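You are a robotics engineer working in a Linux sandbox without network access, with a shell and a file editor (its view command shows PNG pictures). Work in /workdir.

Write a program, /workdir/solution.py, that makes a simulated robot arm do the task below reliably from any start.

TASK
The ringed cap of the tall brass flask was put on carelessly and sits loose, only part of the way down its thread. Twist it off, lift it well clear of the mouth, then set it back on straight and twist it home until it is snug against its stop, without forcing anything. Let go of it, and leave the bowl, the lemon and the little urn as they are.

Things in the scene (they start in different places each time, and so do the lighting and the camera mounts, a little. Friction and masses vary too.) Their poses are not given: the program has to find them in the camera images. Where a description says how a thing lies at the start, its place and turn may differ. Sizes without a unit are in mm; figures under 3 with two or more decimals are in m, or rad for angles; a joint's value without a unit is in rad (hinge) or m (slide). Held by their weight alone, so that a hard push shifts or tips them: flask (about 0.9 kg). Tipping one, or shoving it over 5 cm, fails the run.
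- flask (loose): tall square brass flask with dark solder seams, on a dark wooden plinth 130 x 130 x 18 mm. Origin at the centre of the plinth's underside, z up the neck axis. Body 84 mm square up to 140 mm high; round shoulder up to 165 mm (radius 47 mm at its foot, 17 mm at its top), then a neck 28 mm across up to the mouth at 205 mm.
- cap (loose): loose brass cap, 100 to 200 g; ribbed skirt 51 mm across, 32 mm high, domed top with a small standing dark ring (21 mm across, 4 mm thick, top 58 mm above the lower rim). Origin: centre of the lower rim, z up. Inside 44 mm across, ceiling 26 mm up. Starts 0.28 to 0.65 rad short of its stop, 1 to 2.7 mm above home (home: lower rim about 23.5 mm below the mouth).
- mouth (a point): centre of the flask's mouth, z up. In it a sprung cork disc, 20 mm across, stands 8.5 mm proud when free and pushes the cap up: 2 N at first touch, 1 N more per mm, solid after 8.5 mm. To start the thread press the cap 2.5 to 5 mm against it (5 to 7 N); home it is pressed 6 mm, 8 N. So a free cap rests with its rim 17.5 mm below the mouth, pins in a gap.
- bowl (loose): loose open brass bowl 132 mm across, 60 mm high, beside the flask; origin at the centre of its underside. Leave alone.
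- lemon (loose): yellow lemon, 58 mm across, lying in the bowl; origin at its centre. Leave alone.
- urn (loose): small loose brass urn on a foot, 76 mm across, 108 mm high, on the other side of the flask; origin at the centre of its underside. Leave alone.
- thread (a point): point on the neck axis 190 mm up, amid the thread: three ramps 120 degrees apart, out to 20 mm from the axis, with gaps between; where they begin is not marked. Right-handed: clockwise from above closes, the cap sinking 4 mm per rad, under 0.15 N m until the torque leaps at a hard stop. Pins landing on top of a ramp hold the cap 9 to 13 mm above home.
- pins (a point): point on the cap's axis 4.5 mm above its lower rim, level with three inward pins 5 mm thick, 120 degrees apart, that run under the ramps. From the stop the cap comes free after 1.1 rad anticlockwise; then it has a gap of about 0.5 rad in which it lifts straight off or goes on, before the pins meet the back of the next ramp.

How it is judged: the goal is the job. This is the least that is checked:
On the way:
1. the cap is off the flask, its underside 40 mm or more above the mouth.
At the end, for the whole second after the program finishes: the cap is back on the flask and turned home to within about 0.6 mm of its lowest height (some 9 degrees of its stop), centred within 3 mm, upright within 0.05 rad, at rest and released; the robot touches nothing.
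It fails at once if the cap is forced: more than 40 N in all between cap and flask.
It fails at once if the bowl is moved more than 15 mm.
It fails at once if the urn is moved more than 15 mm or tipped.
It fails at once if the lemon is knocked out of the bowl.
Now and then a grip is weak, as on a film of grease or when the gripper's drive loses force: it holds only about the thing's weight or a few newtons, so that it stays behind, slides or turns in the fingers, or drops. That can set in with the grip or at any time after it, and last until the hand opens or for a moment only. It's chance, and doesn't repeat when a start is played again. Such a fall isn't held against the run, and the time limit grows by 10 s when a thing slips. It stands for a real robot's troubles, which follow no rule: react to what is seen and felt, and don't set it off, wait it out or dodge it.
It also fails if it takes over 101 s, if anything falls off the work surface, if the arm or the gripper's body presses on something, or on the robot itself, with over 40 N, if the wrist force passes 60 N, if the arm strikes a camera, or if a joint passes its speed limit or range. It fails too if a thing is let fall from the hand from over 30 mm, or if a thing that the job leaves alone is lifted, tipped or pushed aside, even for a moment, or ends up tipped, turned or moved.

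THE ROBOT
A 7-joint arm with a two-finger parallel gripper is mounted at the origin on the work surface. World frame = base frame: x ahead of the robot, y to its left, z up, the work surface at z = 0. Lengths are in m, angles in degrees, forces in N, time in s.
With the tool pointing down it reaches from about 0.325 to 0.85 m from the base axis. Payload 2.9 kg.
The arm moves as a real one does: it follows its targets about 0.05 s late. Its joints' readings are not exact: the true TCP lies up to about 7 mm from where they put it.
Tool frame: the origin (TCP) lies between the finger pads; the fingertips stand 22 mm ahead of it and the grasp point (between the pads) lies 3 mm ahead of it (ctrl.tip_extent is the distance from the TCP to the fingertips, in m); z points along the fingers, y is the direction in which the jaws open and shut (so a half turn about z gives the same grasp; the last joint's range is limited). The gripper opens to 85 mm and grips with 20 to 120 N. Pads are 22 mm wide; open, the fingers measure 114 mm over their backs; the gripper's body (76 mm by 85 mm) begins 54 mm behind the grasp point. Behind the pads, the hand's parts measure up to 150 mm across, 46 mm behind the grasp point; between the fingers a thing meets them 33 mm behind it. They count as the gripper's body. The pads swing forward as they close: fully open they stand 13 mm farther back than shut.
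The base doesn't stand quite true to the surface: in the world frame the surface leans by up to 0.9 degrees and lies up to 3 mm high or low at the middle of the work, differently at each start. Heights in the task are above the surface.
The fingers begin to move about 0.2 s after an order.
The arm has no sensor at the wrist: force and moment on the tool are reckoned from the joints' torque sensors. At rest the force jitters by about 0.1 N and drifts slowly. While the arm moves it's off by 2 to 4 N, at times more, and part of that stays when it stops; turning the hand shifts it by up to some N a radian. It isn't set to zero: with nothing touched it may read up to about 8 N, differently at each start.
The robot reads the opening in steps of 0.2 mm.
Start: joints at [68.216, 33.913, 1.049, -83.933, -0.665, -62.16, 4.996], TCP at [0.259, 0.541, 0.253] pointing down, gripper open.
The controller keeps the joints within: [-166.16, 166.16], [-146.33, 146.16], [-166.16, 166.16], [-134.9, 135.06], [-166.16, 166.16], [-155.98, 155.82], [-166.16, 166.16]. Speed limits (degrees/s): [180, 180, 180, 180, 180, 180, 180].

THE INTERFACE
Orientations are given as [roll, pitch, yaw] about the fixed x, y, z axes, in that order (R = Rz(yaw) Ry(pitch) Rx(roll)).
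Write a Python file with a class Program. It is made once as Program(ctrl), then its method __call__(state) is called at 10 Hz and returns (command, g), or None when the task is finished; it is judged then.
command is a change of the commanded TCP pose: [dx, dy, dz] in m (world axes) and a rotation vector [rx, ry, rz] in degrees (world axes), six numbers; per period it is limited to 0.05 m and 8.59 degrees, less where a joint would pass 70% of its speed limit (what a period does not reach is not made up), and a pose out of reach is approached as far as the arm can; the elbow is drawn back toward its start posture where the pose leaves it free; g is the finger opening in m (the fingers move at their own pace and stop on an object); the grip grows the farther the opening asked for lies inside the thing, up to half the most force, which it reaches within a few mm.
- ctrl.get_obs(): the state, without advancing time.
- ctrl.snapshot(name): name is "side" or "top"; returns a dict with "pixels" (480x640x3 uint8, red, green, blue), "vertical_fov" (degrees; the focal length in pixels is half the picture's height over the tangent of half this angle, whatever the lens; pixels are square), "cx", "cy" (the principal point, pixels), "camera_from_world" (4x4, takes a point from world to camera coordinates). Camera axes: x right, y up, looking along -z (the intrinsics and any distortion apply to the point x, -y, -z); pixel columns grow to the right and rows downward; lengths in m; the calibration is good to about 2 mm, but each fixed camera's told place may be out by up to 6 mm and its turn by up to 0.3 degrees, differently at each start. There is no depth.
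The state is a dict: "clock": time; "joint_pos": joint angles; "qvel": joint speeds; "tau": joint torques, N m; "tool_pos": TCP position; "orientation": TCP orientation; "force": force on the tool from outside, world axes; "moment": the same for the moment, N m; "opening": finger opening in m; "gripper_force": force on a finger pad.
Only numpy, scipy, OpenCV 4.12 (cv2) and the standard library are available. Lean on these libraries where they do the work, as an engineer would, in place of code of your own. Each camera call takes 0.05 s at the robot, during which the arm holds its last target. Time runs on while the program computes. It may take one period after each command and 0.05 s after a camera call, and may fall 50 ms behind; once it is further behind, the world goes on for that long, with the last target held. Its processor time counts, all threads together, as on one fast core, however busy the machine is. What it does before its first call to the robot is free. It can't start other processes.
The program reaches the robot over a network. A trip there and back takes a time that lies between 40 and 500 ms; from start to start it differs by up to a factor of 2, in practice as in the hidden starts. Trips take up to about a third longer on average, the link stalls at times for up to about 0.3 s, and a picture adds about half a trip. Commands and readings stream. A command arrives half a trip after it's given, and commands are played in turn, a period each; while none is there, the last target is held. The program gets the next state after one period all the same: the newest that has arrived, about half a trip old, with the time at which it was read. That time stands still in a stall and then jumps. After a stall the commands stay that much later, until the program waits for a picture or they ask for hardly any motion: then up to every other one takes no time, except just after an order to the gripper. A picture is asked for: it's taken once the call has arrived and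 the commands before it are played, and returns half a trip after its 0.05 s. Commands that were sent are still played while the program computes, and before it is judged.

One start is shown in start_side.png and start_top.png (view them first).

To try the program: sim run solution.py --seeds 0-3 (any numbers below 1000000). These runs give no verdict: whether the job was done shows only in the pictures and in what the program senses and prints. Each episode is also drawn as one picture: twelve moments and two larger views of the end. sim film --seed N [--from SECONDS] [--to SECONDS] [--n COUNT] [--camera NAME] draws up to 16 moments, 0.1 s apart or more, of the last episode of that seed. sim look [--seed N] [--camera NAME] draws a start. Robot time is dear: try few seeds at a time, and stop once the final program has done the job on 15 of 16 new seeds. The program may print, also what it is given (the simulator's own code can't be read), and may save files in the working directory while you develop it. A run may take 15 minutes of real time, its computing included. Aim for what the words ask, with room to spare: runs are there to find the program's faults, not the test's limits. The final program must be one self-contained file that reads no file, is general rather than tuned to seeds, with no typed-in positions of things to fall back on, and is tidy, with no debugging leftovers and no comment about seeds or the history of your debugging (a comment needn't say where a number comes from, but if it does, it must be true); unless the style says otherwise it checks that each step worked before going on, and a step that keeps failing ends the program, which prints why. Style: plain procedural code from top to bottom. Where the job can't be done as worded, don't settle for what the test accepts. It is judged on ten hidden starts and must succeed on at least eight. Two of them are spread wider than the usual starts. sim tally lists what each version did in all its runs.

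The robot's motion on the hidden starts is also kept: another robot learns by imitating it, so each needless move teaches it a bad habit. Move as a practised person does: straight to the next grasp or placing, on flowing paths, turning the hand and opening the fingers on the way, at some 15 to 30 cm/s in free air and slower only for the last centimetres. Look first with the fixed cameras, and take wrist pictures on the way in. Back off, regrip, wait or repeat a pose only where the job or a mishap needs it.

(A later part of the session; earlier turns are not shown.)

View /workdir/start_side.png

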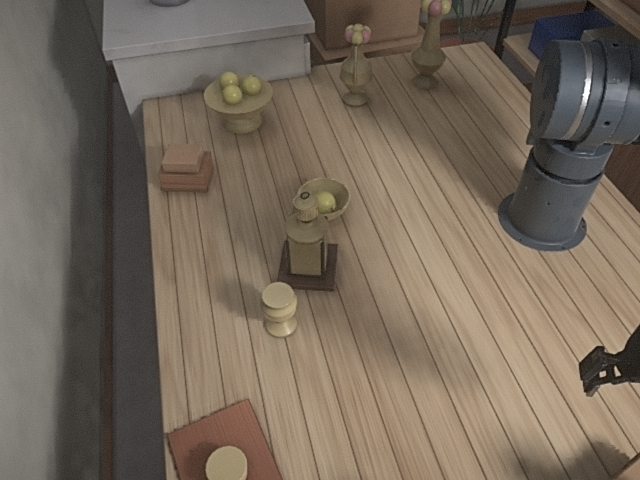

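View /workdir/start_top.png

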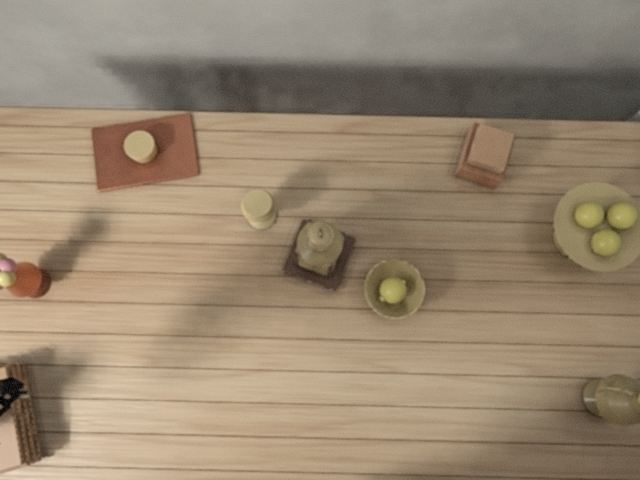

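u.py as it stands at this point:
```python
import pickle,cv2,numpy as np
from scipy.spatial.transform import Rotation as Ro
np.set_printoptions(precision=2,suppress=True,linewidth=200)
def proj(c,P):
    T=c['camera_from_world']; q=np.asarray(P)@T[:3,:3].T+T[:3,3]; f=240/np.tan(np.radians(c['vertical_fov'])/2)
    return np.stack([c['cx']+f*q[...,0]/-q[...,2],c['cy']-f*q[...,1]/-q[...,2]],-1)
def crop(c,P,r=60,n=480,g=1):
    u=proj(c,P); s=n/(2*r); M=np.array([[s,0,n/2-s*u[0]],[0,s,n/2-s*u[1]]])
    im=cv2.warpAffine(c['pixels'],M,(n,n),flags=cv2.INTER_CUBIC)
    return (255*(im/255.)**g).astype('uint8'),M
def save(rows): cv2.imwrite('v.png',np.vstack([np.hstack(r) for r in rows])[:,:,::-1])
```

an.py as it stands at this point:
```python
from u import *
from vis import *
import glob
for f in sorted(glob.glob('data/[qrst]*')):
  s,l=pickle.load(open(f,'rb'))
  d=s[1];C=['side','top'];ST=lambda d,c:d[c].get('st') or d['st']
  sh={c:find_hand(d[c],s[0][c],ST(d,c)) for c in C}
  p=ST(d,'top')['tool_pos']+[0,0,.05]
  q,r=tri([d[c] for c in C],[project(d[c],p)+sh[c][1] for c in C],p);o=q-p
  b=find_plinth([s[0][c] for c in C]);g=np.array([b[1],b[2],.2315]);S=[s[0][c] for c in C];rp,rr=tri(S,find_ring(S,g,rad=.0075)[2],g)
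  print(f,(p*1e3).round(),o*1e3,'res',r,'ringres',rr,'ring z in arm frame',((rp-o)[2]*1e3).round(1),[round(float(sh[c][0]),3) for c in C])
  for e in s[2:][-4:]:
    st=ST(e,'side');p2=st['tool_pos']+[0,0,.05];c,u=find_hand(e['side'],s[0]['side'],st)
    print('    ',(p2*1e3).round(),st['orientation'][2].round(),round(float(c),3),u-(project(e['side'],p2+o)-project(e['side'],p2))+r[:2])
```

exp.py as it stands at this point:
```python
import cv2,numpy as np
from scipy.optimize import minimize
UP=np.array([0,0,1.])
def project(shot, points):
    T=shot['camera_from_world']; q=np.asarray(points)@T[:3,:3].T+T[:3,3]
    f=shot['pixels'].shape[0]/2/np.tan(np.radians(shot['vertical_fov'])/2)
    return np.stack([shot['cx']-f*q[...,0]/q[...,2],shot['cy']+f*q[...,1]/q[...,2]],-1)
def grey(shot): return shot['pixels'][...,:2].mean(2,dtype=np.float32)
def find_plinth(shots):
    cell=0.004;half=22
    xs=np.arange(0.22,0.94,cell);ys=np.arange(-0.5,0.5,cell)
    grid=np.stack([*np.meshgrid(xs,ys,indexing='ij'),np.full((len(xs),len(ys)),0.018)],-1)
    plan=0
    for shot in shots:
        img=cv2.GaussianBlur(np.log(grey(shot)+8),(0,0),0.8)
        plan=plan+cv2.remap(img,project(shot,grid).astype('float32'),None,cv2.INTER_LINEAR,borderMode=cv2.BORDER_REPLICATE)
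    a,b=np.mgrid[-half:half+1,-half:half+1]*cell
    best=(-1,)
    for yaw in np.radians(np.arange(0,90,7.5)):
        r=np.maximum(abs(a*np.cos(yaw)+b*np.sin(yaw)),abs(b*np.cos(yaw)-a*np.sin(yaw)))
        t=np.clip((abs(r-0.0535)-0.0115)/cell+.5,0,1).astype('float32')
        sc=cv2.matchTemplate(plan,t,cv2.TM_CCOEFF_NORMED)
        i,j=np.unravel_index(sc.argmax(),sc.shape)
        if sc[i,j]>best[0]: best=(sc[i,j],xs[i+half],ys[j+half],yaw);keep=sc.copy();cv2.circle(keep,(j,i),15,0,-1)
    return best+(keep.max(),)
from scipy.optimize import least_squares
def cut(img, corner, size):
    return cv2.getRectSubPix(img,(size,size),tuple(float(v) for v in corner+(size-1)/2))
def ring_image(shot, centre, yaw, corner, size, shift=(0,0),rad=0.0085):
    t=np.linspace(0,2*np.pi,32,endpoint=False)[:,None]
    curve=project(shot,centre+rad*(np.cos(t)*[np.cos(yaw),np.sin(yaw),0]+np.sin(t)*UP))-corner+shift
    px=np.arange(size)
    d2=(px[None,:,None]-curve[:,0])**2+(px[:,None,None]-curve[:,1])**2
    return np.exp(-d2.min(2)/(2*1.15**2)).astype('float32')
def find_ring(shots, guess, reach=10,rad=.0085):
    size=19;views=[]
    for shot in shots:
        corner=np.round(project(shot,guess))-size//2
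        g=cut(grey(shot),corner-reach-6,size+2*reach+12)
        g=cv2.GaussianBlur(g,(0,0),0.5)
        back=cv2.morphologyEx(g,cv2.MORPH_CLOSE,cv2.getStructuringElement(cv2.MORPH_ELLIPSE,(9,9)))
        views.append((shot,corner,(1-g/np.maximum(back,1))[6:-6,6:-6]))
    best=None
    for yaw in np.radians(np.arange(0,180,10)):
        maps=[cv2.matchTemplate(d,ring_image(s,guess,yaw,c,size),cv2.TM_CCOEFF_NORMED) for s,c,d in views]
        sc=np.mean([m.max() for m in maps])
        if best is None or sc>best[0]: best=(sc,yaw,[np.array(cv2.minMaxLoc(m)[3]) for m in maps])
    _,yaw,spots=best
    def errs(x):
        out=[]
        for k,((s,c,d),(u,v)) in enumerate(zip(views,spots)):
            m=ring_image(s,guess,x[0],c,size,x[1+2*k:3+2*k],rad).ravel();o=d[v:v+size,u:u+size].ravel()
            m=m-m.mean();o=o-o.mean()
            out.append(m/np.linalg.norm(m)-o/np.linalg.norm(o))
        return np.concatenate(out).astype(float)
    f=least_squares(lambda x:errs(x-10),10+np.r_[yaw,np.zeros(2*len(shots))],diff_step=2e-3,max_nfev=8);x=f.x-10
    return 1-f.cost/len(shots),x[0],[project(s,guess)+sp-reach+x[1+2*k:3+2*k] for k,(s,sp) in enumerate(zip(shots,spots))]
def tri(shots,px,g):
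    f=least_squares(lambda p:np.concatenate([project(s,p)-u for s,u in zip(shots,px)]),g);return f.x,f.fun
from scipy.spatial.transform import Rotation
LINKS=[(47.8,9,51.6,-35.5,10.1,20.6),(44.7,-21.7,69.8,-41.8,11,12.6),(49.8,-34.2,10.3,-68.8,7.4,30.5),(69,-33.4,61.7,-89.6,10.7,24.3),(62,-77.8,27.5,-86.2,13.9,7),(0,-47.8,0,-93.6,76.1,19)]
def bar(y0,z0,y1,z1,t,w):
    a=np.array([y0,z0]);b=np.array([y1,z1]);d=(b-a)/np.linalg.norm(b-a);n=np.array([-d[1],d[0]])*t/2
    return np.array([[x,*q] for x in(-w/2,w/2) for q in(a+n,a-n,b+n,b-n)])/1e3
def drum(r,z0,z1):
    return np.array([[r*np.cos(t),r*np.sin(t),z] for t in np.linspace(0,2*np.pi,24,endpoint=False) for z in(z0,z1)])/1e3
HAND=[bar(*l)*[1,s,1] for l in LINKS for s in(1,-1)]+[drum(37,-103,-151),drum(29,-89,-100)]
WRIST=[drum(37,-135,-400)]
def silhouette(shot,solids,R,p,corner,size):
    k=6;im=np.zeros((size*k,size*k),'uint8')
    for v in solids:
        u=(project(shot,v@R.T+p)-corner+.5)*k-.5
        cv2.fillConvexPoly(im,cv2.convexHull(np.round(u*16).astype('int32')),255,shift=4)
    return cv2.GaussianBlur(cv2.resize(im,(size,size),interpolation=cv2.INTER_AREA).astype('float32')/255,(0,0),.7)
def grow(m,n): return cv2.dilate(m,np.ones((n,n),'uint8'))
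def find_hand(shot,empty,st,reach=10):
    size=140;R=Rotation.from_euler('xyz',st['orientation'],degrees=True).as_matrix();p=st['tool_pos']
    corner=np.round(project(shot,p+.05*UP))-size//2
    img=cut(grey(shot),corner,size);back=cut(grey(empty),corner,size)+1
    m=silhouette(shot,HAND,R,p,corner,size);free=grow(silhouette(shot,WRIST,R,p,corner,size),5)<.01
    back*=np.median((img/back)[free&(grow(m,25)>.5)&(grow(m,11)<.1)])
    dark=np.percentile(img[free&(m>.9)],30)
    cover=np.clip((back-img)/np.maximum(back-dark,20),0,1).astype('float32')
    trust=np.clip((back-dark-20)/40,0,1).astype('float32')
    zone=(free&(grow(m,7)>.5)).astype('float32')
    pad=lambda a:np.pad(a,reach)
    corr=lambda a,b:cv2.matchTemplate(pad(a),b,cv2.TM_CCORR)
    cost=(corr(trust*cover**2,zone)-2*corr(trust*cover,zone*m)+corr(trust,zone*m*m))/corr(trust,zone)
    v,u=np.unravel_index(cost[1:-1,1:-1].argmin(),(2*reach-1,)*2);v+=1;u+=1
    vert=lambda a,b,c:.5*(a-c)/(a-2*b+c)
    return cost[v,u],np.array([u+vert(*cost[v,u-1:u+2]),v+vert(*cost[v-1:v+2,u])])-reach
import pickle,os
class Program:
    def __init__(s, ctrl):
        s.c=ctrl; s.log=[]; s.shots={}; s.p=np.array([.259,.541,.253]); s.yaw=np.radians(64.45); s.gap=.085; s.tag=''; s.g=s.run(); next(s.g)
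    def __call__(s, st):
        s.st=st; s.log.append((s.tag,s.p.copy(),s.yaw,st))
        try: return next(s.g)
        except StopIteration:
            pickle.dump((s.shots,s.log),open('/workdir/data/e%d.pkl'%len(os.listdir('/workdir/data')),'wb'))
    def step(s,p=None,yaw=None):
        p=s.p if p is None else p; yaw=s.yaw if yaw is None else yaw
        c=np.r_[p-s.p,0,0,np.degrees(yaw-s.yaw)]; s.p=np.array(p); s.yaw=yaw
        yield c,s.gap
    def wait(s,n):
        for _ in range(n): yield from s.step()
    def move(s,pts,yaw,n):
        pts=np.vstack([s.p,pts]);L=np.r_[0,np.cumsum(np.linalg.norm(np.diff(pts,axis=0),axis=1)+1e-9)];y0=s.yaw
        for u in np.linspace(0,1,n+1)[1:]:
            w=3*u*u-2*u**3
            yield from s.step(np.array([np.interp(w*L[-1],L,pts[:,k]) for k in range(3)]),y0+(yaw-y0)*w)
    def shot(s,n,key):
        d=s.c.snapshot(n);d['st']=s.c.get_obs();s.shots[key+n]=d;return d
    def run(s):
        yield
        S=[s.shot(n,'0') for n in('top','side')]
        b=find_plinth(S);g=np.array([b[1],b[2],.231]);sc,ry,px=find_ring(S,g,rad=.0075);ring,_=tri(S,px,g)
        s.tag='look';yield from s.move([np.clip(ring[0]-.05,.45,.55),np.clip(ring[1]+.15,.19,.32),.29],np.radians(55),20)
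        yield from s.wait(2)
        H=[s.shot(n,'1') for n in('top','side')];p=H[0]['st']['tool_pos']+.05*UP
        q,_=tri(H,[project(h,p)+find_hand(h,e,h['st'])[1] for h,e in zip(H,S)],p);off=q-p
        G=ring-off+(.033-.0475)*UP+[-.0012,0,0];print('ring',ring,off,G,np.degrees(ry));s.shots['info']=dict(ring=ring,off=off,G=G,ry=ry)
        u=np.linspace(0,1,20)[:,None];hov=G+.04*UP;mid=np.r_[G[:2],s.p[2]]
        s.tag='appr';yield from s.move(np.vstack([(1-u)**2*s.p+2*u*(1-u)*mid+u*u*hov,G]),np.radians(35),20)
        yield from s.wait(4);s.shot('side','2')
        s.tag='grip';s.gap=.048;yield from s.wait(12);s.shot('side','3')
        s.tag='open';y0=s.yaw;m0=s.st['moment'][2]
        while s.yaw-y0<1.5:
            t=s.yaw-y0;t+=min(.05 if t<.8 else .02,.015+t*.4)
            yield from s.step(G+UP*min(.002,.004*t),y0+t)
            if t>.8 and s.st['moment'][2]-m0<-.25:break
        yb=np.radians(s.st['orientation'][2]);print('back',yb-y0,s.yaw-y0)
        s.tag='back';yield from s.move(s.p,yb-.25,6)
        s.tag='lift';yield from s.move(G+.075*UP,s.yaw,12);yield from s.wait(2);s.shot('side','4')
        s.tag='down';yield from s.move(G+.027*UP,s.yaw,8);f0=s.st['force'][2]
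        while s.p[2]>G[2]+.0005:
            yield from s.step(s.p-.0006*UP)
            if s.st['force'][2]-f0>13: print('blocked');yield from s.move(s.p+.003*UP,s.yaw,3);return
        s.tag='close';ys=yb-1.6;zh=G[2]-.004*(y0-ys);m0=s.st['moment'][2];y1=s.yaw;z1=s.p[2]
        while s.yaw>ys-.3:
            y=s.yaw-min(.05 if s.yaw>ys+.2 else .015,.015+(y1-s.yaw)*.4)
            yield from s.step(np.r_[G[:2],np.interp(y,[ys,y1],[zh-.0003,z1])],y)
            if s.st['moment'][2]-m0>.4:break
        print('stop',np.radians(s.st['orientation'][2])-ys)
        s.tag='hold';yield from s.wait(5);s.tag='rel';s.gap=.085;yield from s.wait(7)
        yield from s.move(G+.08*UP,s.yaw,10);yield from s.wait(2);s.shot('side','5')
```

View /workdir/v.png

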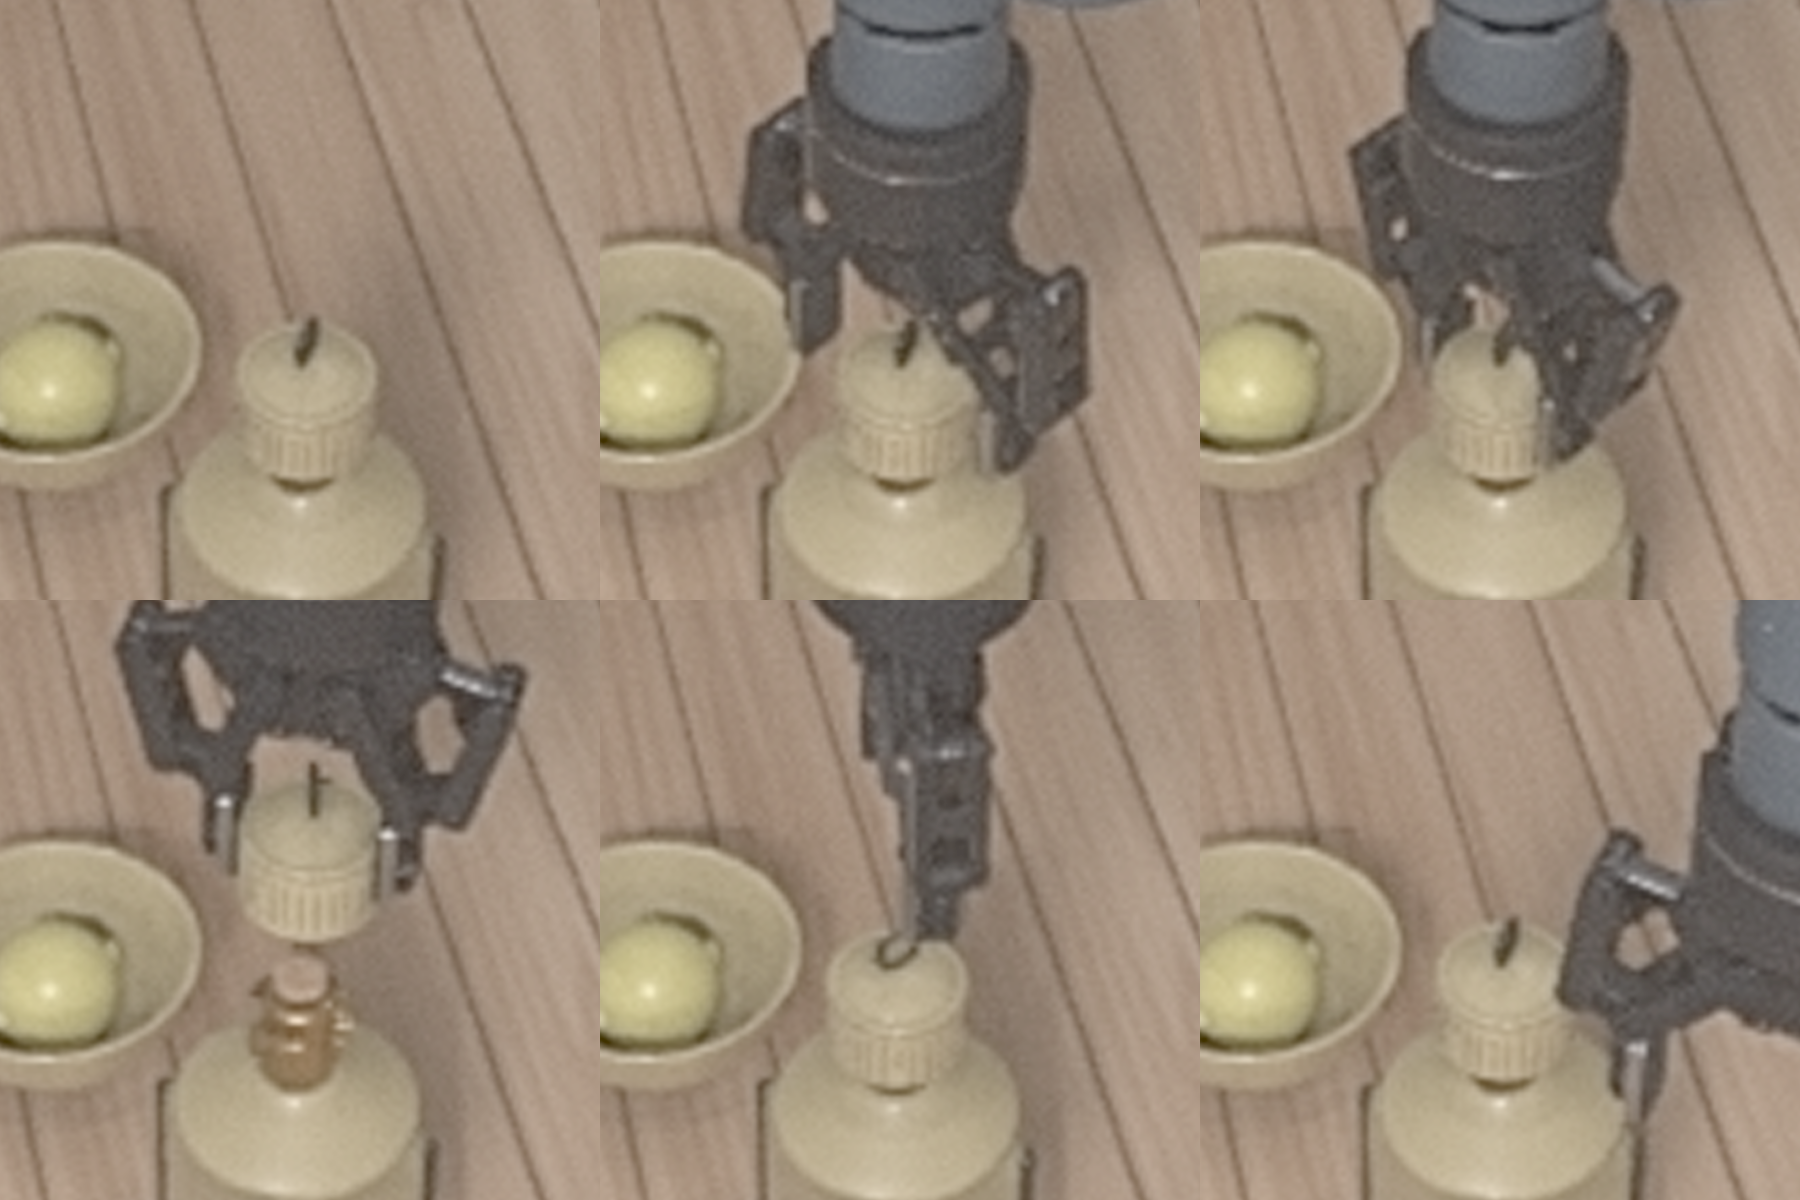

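```bash
cd /workdir; cat > plot.py <<'E'
import cv2,numpy as np
def plot(t,panels,name='v.png',W=1800,H=220):
    ims=[];cols=[(200,0,0),(0,150,0),(0,0,220),(0,0,0),(200,0,200)]
    for title,ys,*lim in panels:
        im=np.full((H,W,3),255,'uint8');lo,hi=lim or (np.nanmin(ys),np.nanmax(ys))
        X=lambda v:(50+(v-t[0])/(t[-1]-t[0])*(W-60));Y=lambda v:H-8-(v-lo)/(hi-lo+1e-9)*(H-16)
        for s in range(int(t[0])+1,int(t[-1])+1): cv2.line(im,(int(X(s)),0),(int(X(s)),H),(225,)*3);cv2.putText(im,str(s),(int(X(s)),H-2),0,.4,(0,0,0))
        for v in np.linspace(lo,hi,7): cv2.line(im,(50,int(Y(v))),(W,int(Y(v))),(225,)*3);cv2.putText(im,'%.2f'%v,(0,int(Y(v))+4),0,.4,(0,0,0))
        for y,c in zip(ys,cols): cv2.polylines(im,[np.c_[X(t),np.clip(Y(np.nan_to_num(y)),0,H)].astype('int32')],0,c,1,cv2.LINE_AA)
        cv2.putText(im,title,(60,16),0,.55,(0,0,0));im[-1]=0;ims.append(im)
    cv2.imwrite(name,np.vstack(ims))
E
cat > an.py <<'E'
from u import *
from plot import plot
import glob
for f in sorted(glob.glob('data/[qrt]*')):
    s,l=pickle.load(open(f,'rb'));l=[x[1] if isinstance(x,tuple) else x for x in l]
    l=[x for x in l if x['tool_pos'][1]<.25]
    W=np.array([np.r_[x['force'],x['moment']] for x in l])
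    for nm,D in ('abs',W-W.mean(0)),('diff',W[3:]-W[:-3]):
        for c in [0,1],[0,1,2,3,4]:
            k=np.linalg.lstsq(D[:,c],D[:,5],rcond=None)[0];print(f,nm,k.round(3).tolist(),D[:,5].std().round(3),(D[:,5]-D[:,c]@k).std().round(3))
s,l=pickle.load(open('data/e11.pkl','rb'));l=[x[3] for x in l][22:]
A=lambda k:np.array([x[k] for x in l]);t=A('clock');F=A('force');M=A('moment')
plot(t,[('yaw',[A('orientation')[:,2]]),('tau7',[A('tau')[:,6]]),('Mz, corrected',[M[:,2],M[:,2]+.08*F[:,1]+.025*F[:,0]]),('F',F.T,-10,14),('Mxy',M.T[:2]),('q',(A('joint_pos')-A('joint_pos')[40]).T[:5])])
E
python3 an.py
```

View /workdir/v.png

```text
data/q1.pkl abs [0.034, 0.016] 0.091 0.044
data/q1.pkl abs [0.042, 0.036, 0.041, -0.481, 0.555] 0.091 0.041
data/q1.pkl diff [0.017, 0.009] 0.064 0.058
data/q1.pkl diff [0.021, 0.038, 0.049, -0.686, 0.395] 0.064 0.053
data/r2.pkl abs [0.018, 0.059] 0.066 0.027
data/r2.pkl abs [0.018, 0.041, -0.006, -0.213, -0.188] 0.066 0.022
data/r2.pkl diff [0.02, 0.045] 0.054 0.035
data/r2.pkl diff [0.02, 0.039, -0.009, -0.368, -0.098] 0.054 0.03
data/r3.pkl abs [-0.027, 0.012] 0.034 0.015
data/r3.pkl abs [-0.04, 0.029, 0.006, -0.259, -0.207] 0.034 0.015
data/r3.pkl diff [-0.03, 0.017] 0.035 0.022
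data/r3.pkl diff [-0.048, 0.03, 0.003, -0.209, -0.286] 0.035 0.021
data/t10.pkl abs [-0.079, -0.08] 0.182 0.068
data/t10.pkl abs [-0.079, -0.077, 0.011, -0.005, -0.169] 0.182 0.067
data/t10.pkl diff [-0.019, -0.048] 0.085 0.07
data/t10.pkl diff [-0.022, -0.051, 0.0, 0.359, -0.033] 0.085 0.066
```

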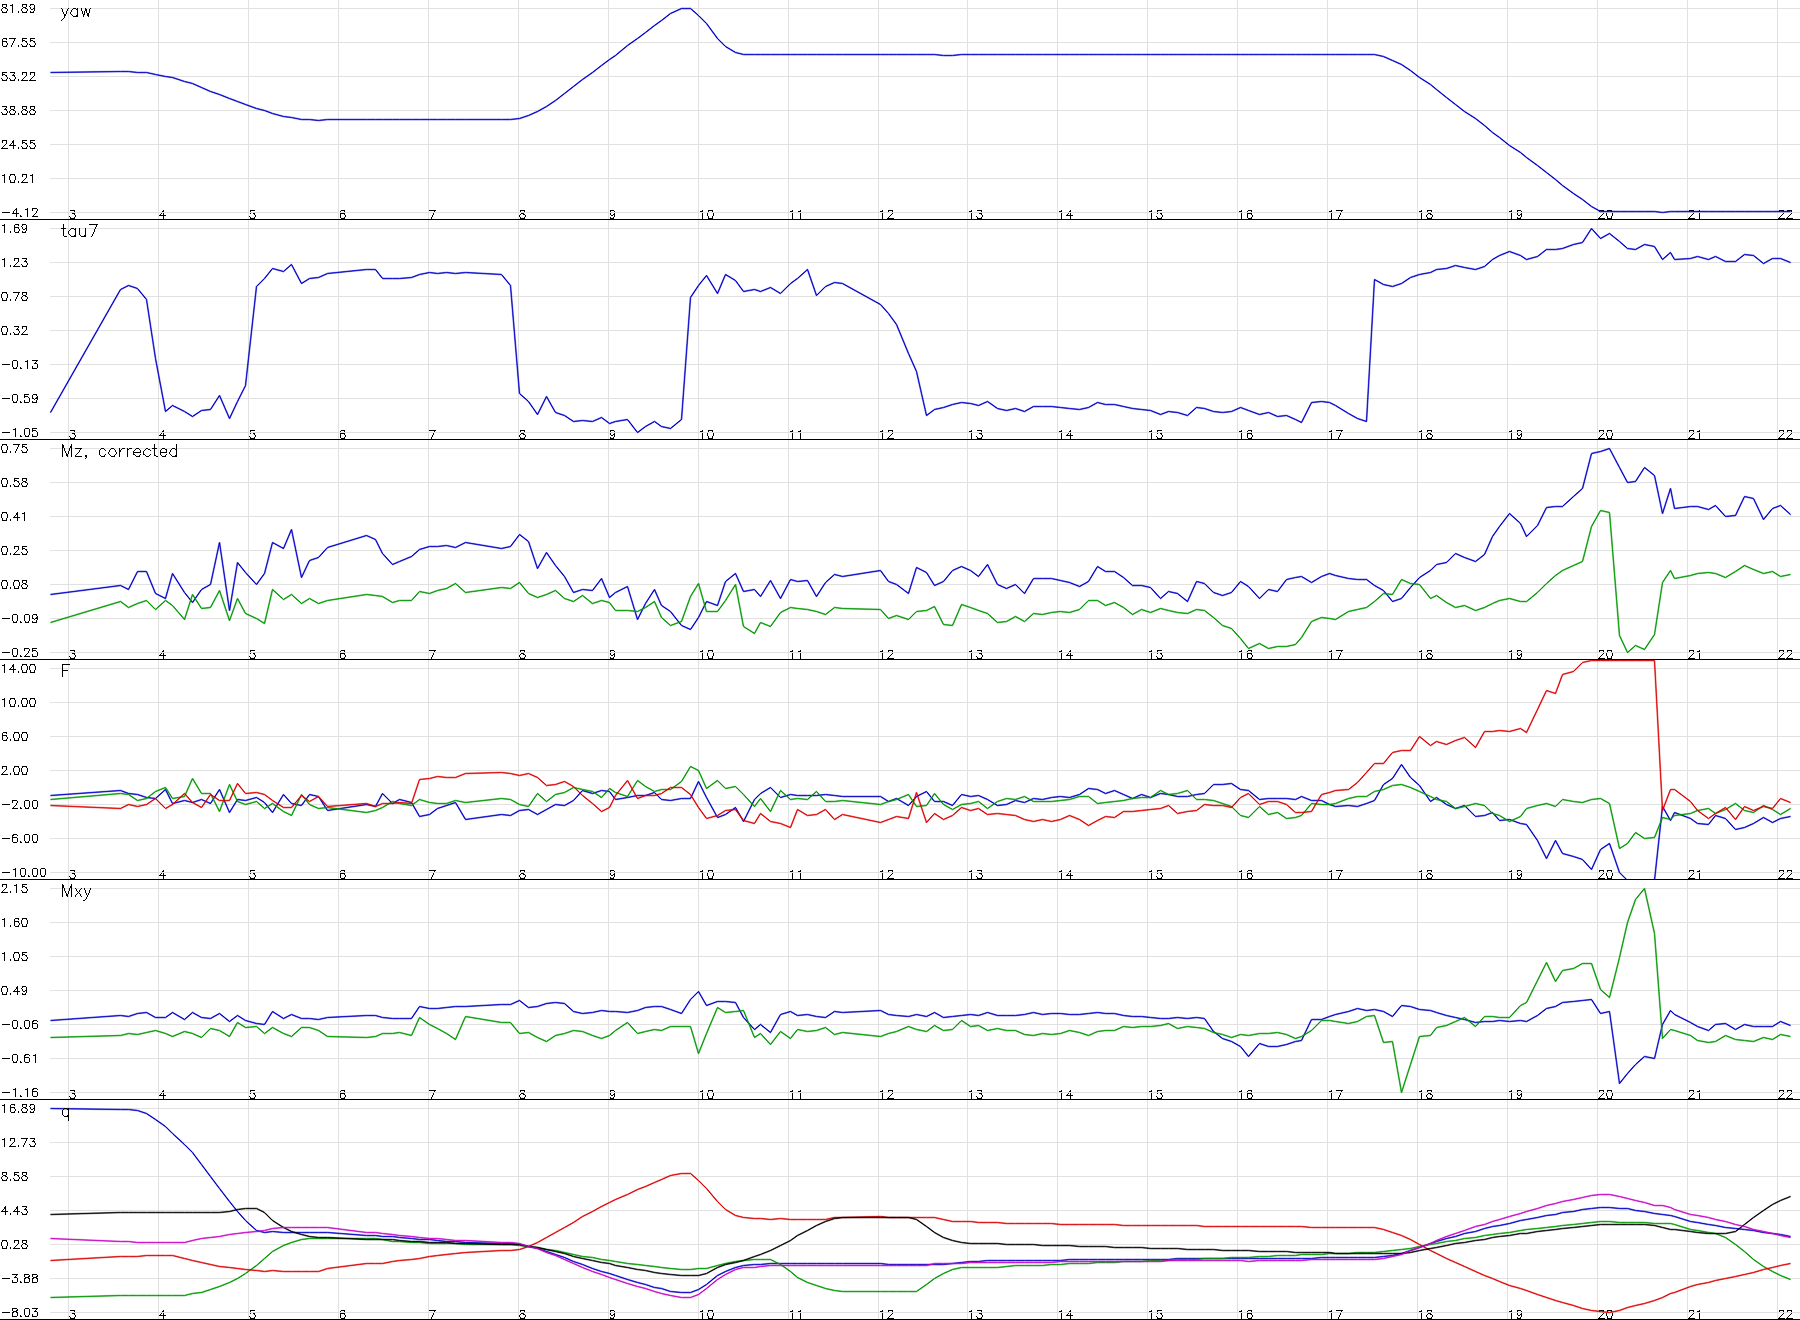

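```bash
cd /workdir; python3 - <<'E'
s=open('exp.py').read()
a=s.index("        yield from s.wait(4);s.shot('side','2')")
s=s[:a].replace("np.radians(35),20","np.radians(50),22")+'''        s.tag='grip';yield from s.wait(2);s.gap=.0497;yield from s.wait(7);s.shot('side','2')
        s.tag='open';y0=s.yaw
        while s.yaw-y0<1.45:
            t=s.yaw-y0;t+=min(.04 if t<.6 else .02,.01+t*.3)
            yield from s.step(G+UP*min(.0015,.004*t),y0+t)
        yield from s.wait(3);s.shot('side','3');y1=s.yaw
        s.tag='close'
        while y1-s.yaw<1.85:
            t=y1-s.yaw;t+=min(.04 if t<1.1 else .02,.01+t*.3)
            yield from s.step(G+UP*np.interp(t,[.3,1.6],[.0015,-.0018]),y1-t)
        s.tag='hold';yield from s.wait(10);s.shot('side','4');f0=s.st['force'][2]
        s.tag='press'
        for k in range(25):
            yield from s.step(s.p-.0003*UP)
            if s.st['force'][2]-f0>22:break
        s.tag='rel';s.gap=.085;yield from s.wait(4)
        yield from s.move(G+.06*UP,s.yaw,8);yield from s.wait(2);s.shot('side','5')
'''
open('exp.py','w').write(s)
E
cat > pl.py <<'E'
from u import *
from plot import plot
import sys
ims=[]
for f in sys.argv[1:]:
    s,L=pickle.load(open(f,'rb'));G=s['info']['G'];L=[x for x in L if x[0] not in('','look')][14:];l=[x[3] for x in L]
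    A=lambda k:np.array([x[k] for x in l]);t=A('clock');F=A('force');M=A('moment');P=(A('tool_pos')-G)*1e3
    plot(t,[(f+' yaw, grip',[A('orientation')[:,2],A('gripper_force')]),('xyz cz',[*P.T,np.array([(x[1]-G)[2]*1e3 for x in L])],-6,6),('Mz',[M[:,2]]),('F',(F-F[:8].mean(0)).T,-10,26)],H=230);ims.append(cv2.imread('v.png'))
cv2.imwrite('v.png',np.vstack(ims))
E
sim run exp.py --seeds 4; sim run exp.py --seeds 8;  python3 pl.py $(ls -tr data/e* | tail -2)
```

View /workdir/v.png

```text
seed 4: ran (28.15 s, 0.11 s of it while the program computed)
  peaks (forces smoothed over 0.04 s; joint_speed as a share of its limit): {'wrist_N': 15.87, 'joint_speed': 0.19}
  printed:
    ring [0.70059775 0.03940111 0.2244103 ] [-0.00124422  0.00125016  0.00569605] [0.70064197 0.03815096 0.20421426] -3.354758475519468
seed 4 drawn, picture: /workdir/pics/film_13_4.png
1 run
seed 8: ran (26.35 s, 0.17 s of it while the program computed)
  peaks (forces smoothed over 0.04 s; joint_speed as a share of its limit): {'wrist_N': 39.81, 'joint_speed': 0.14}
  printed:
    ring [0.43704445 0.06366696 0.2377375 ] [-0.00026218 -0.00057917  0.01567162] [0.43610662 0.06424614 0.20756588] 45.782986142554144
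seed 8 drawn, picture: /workdir/pics/film_14_8.png
1 run
```

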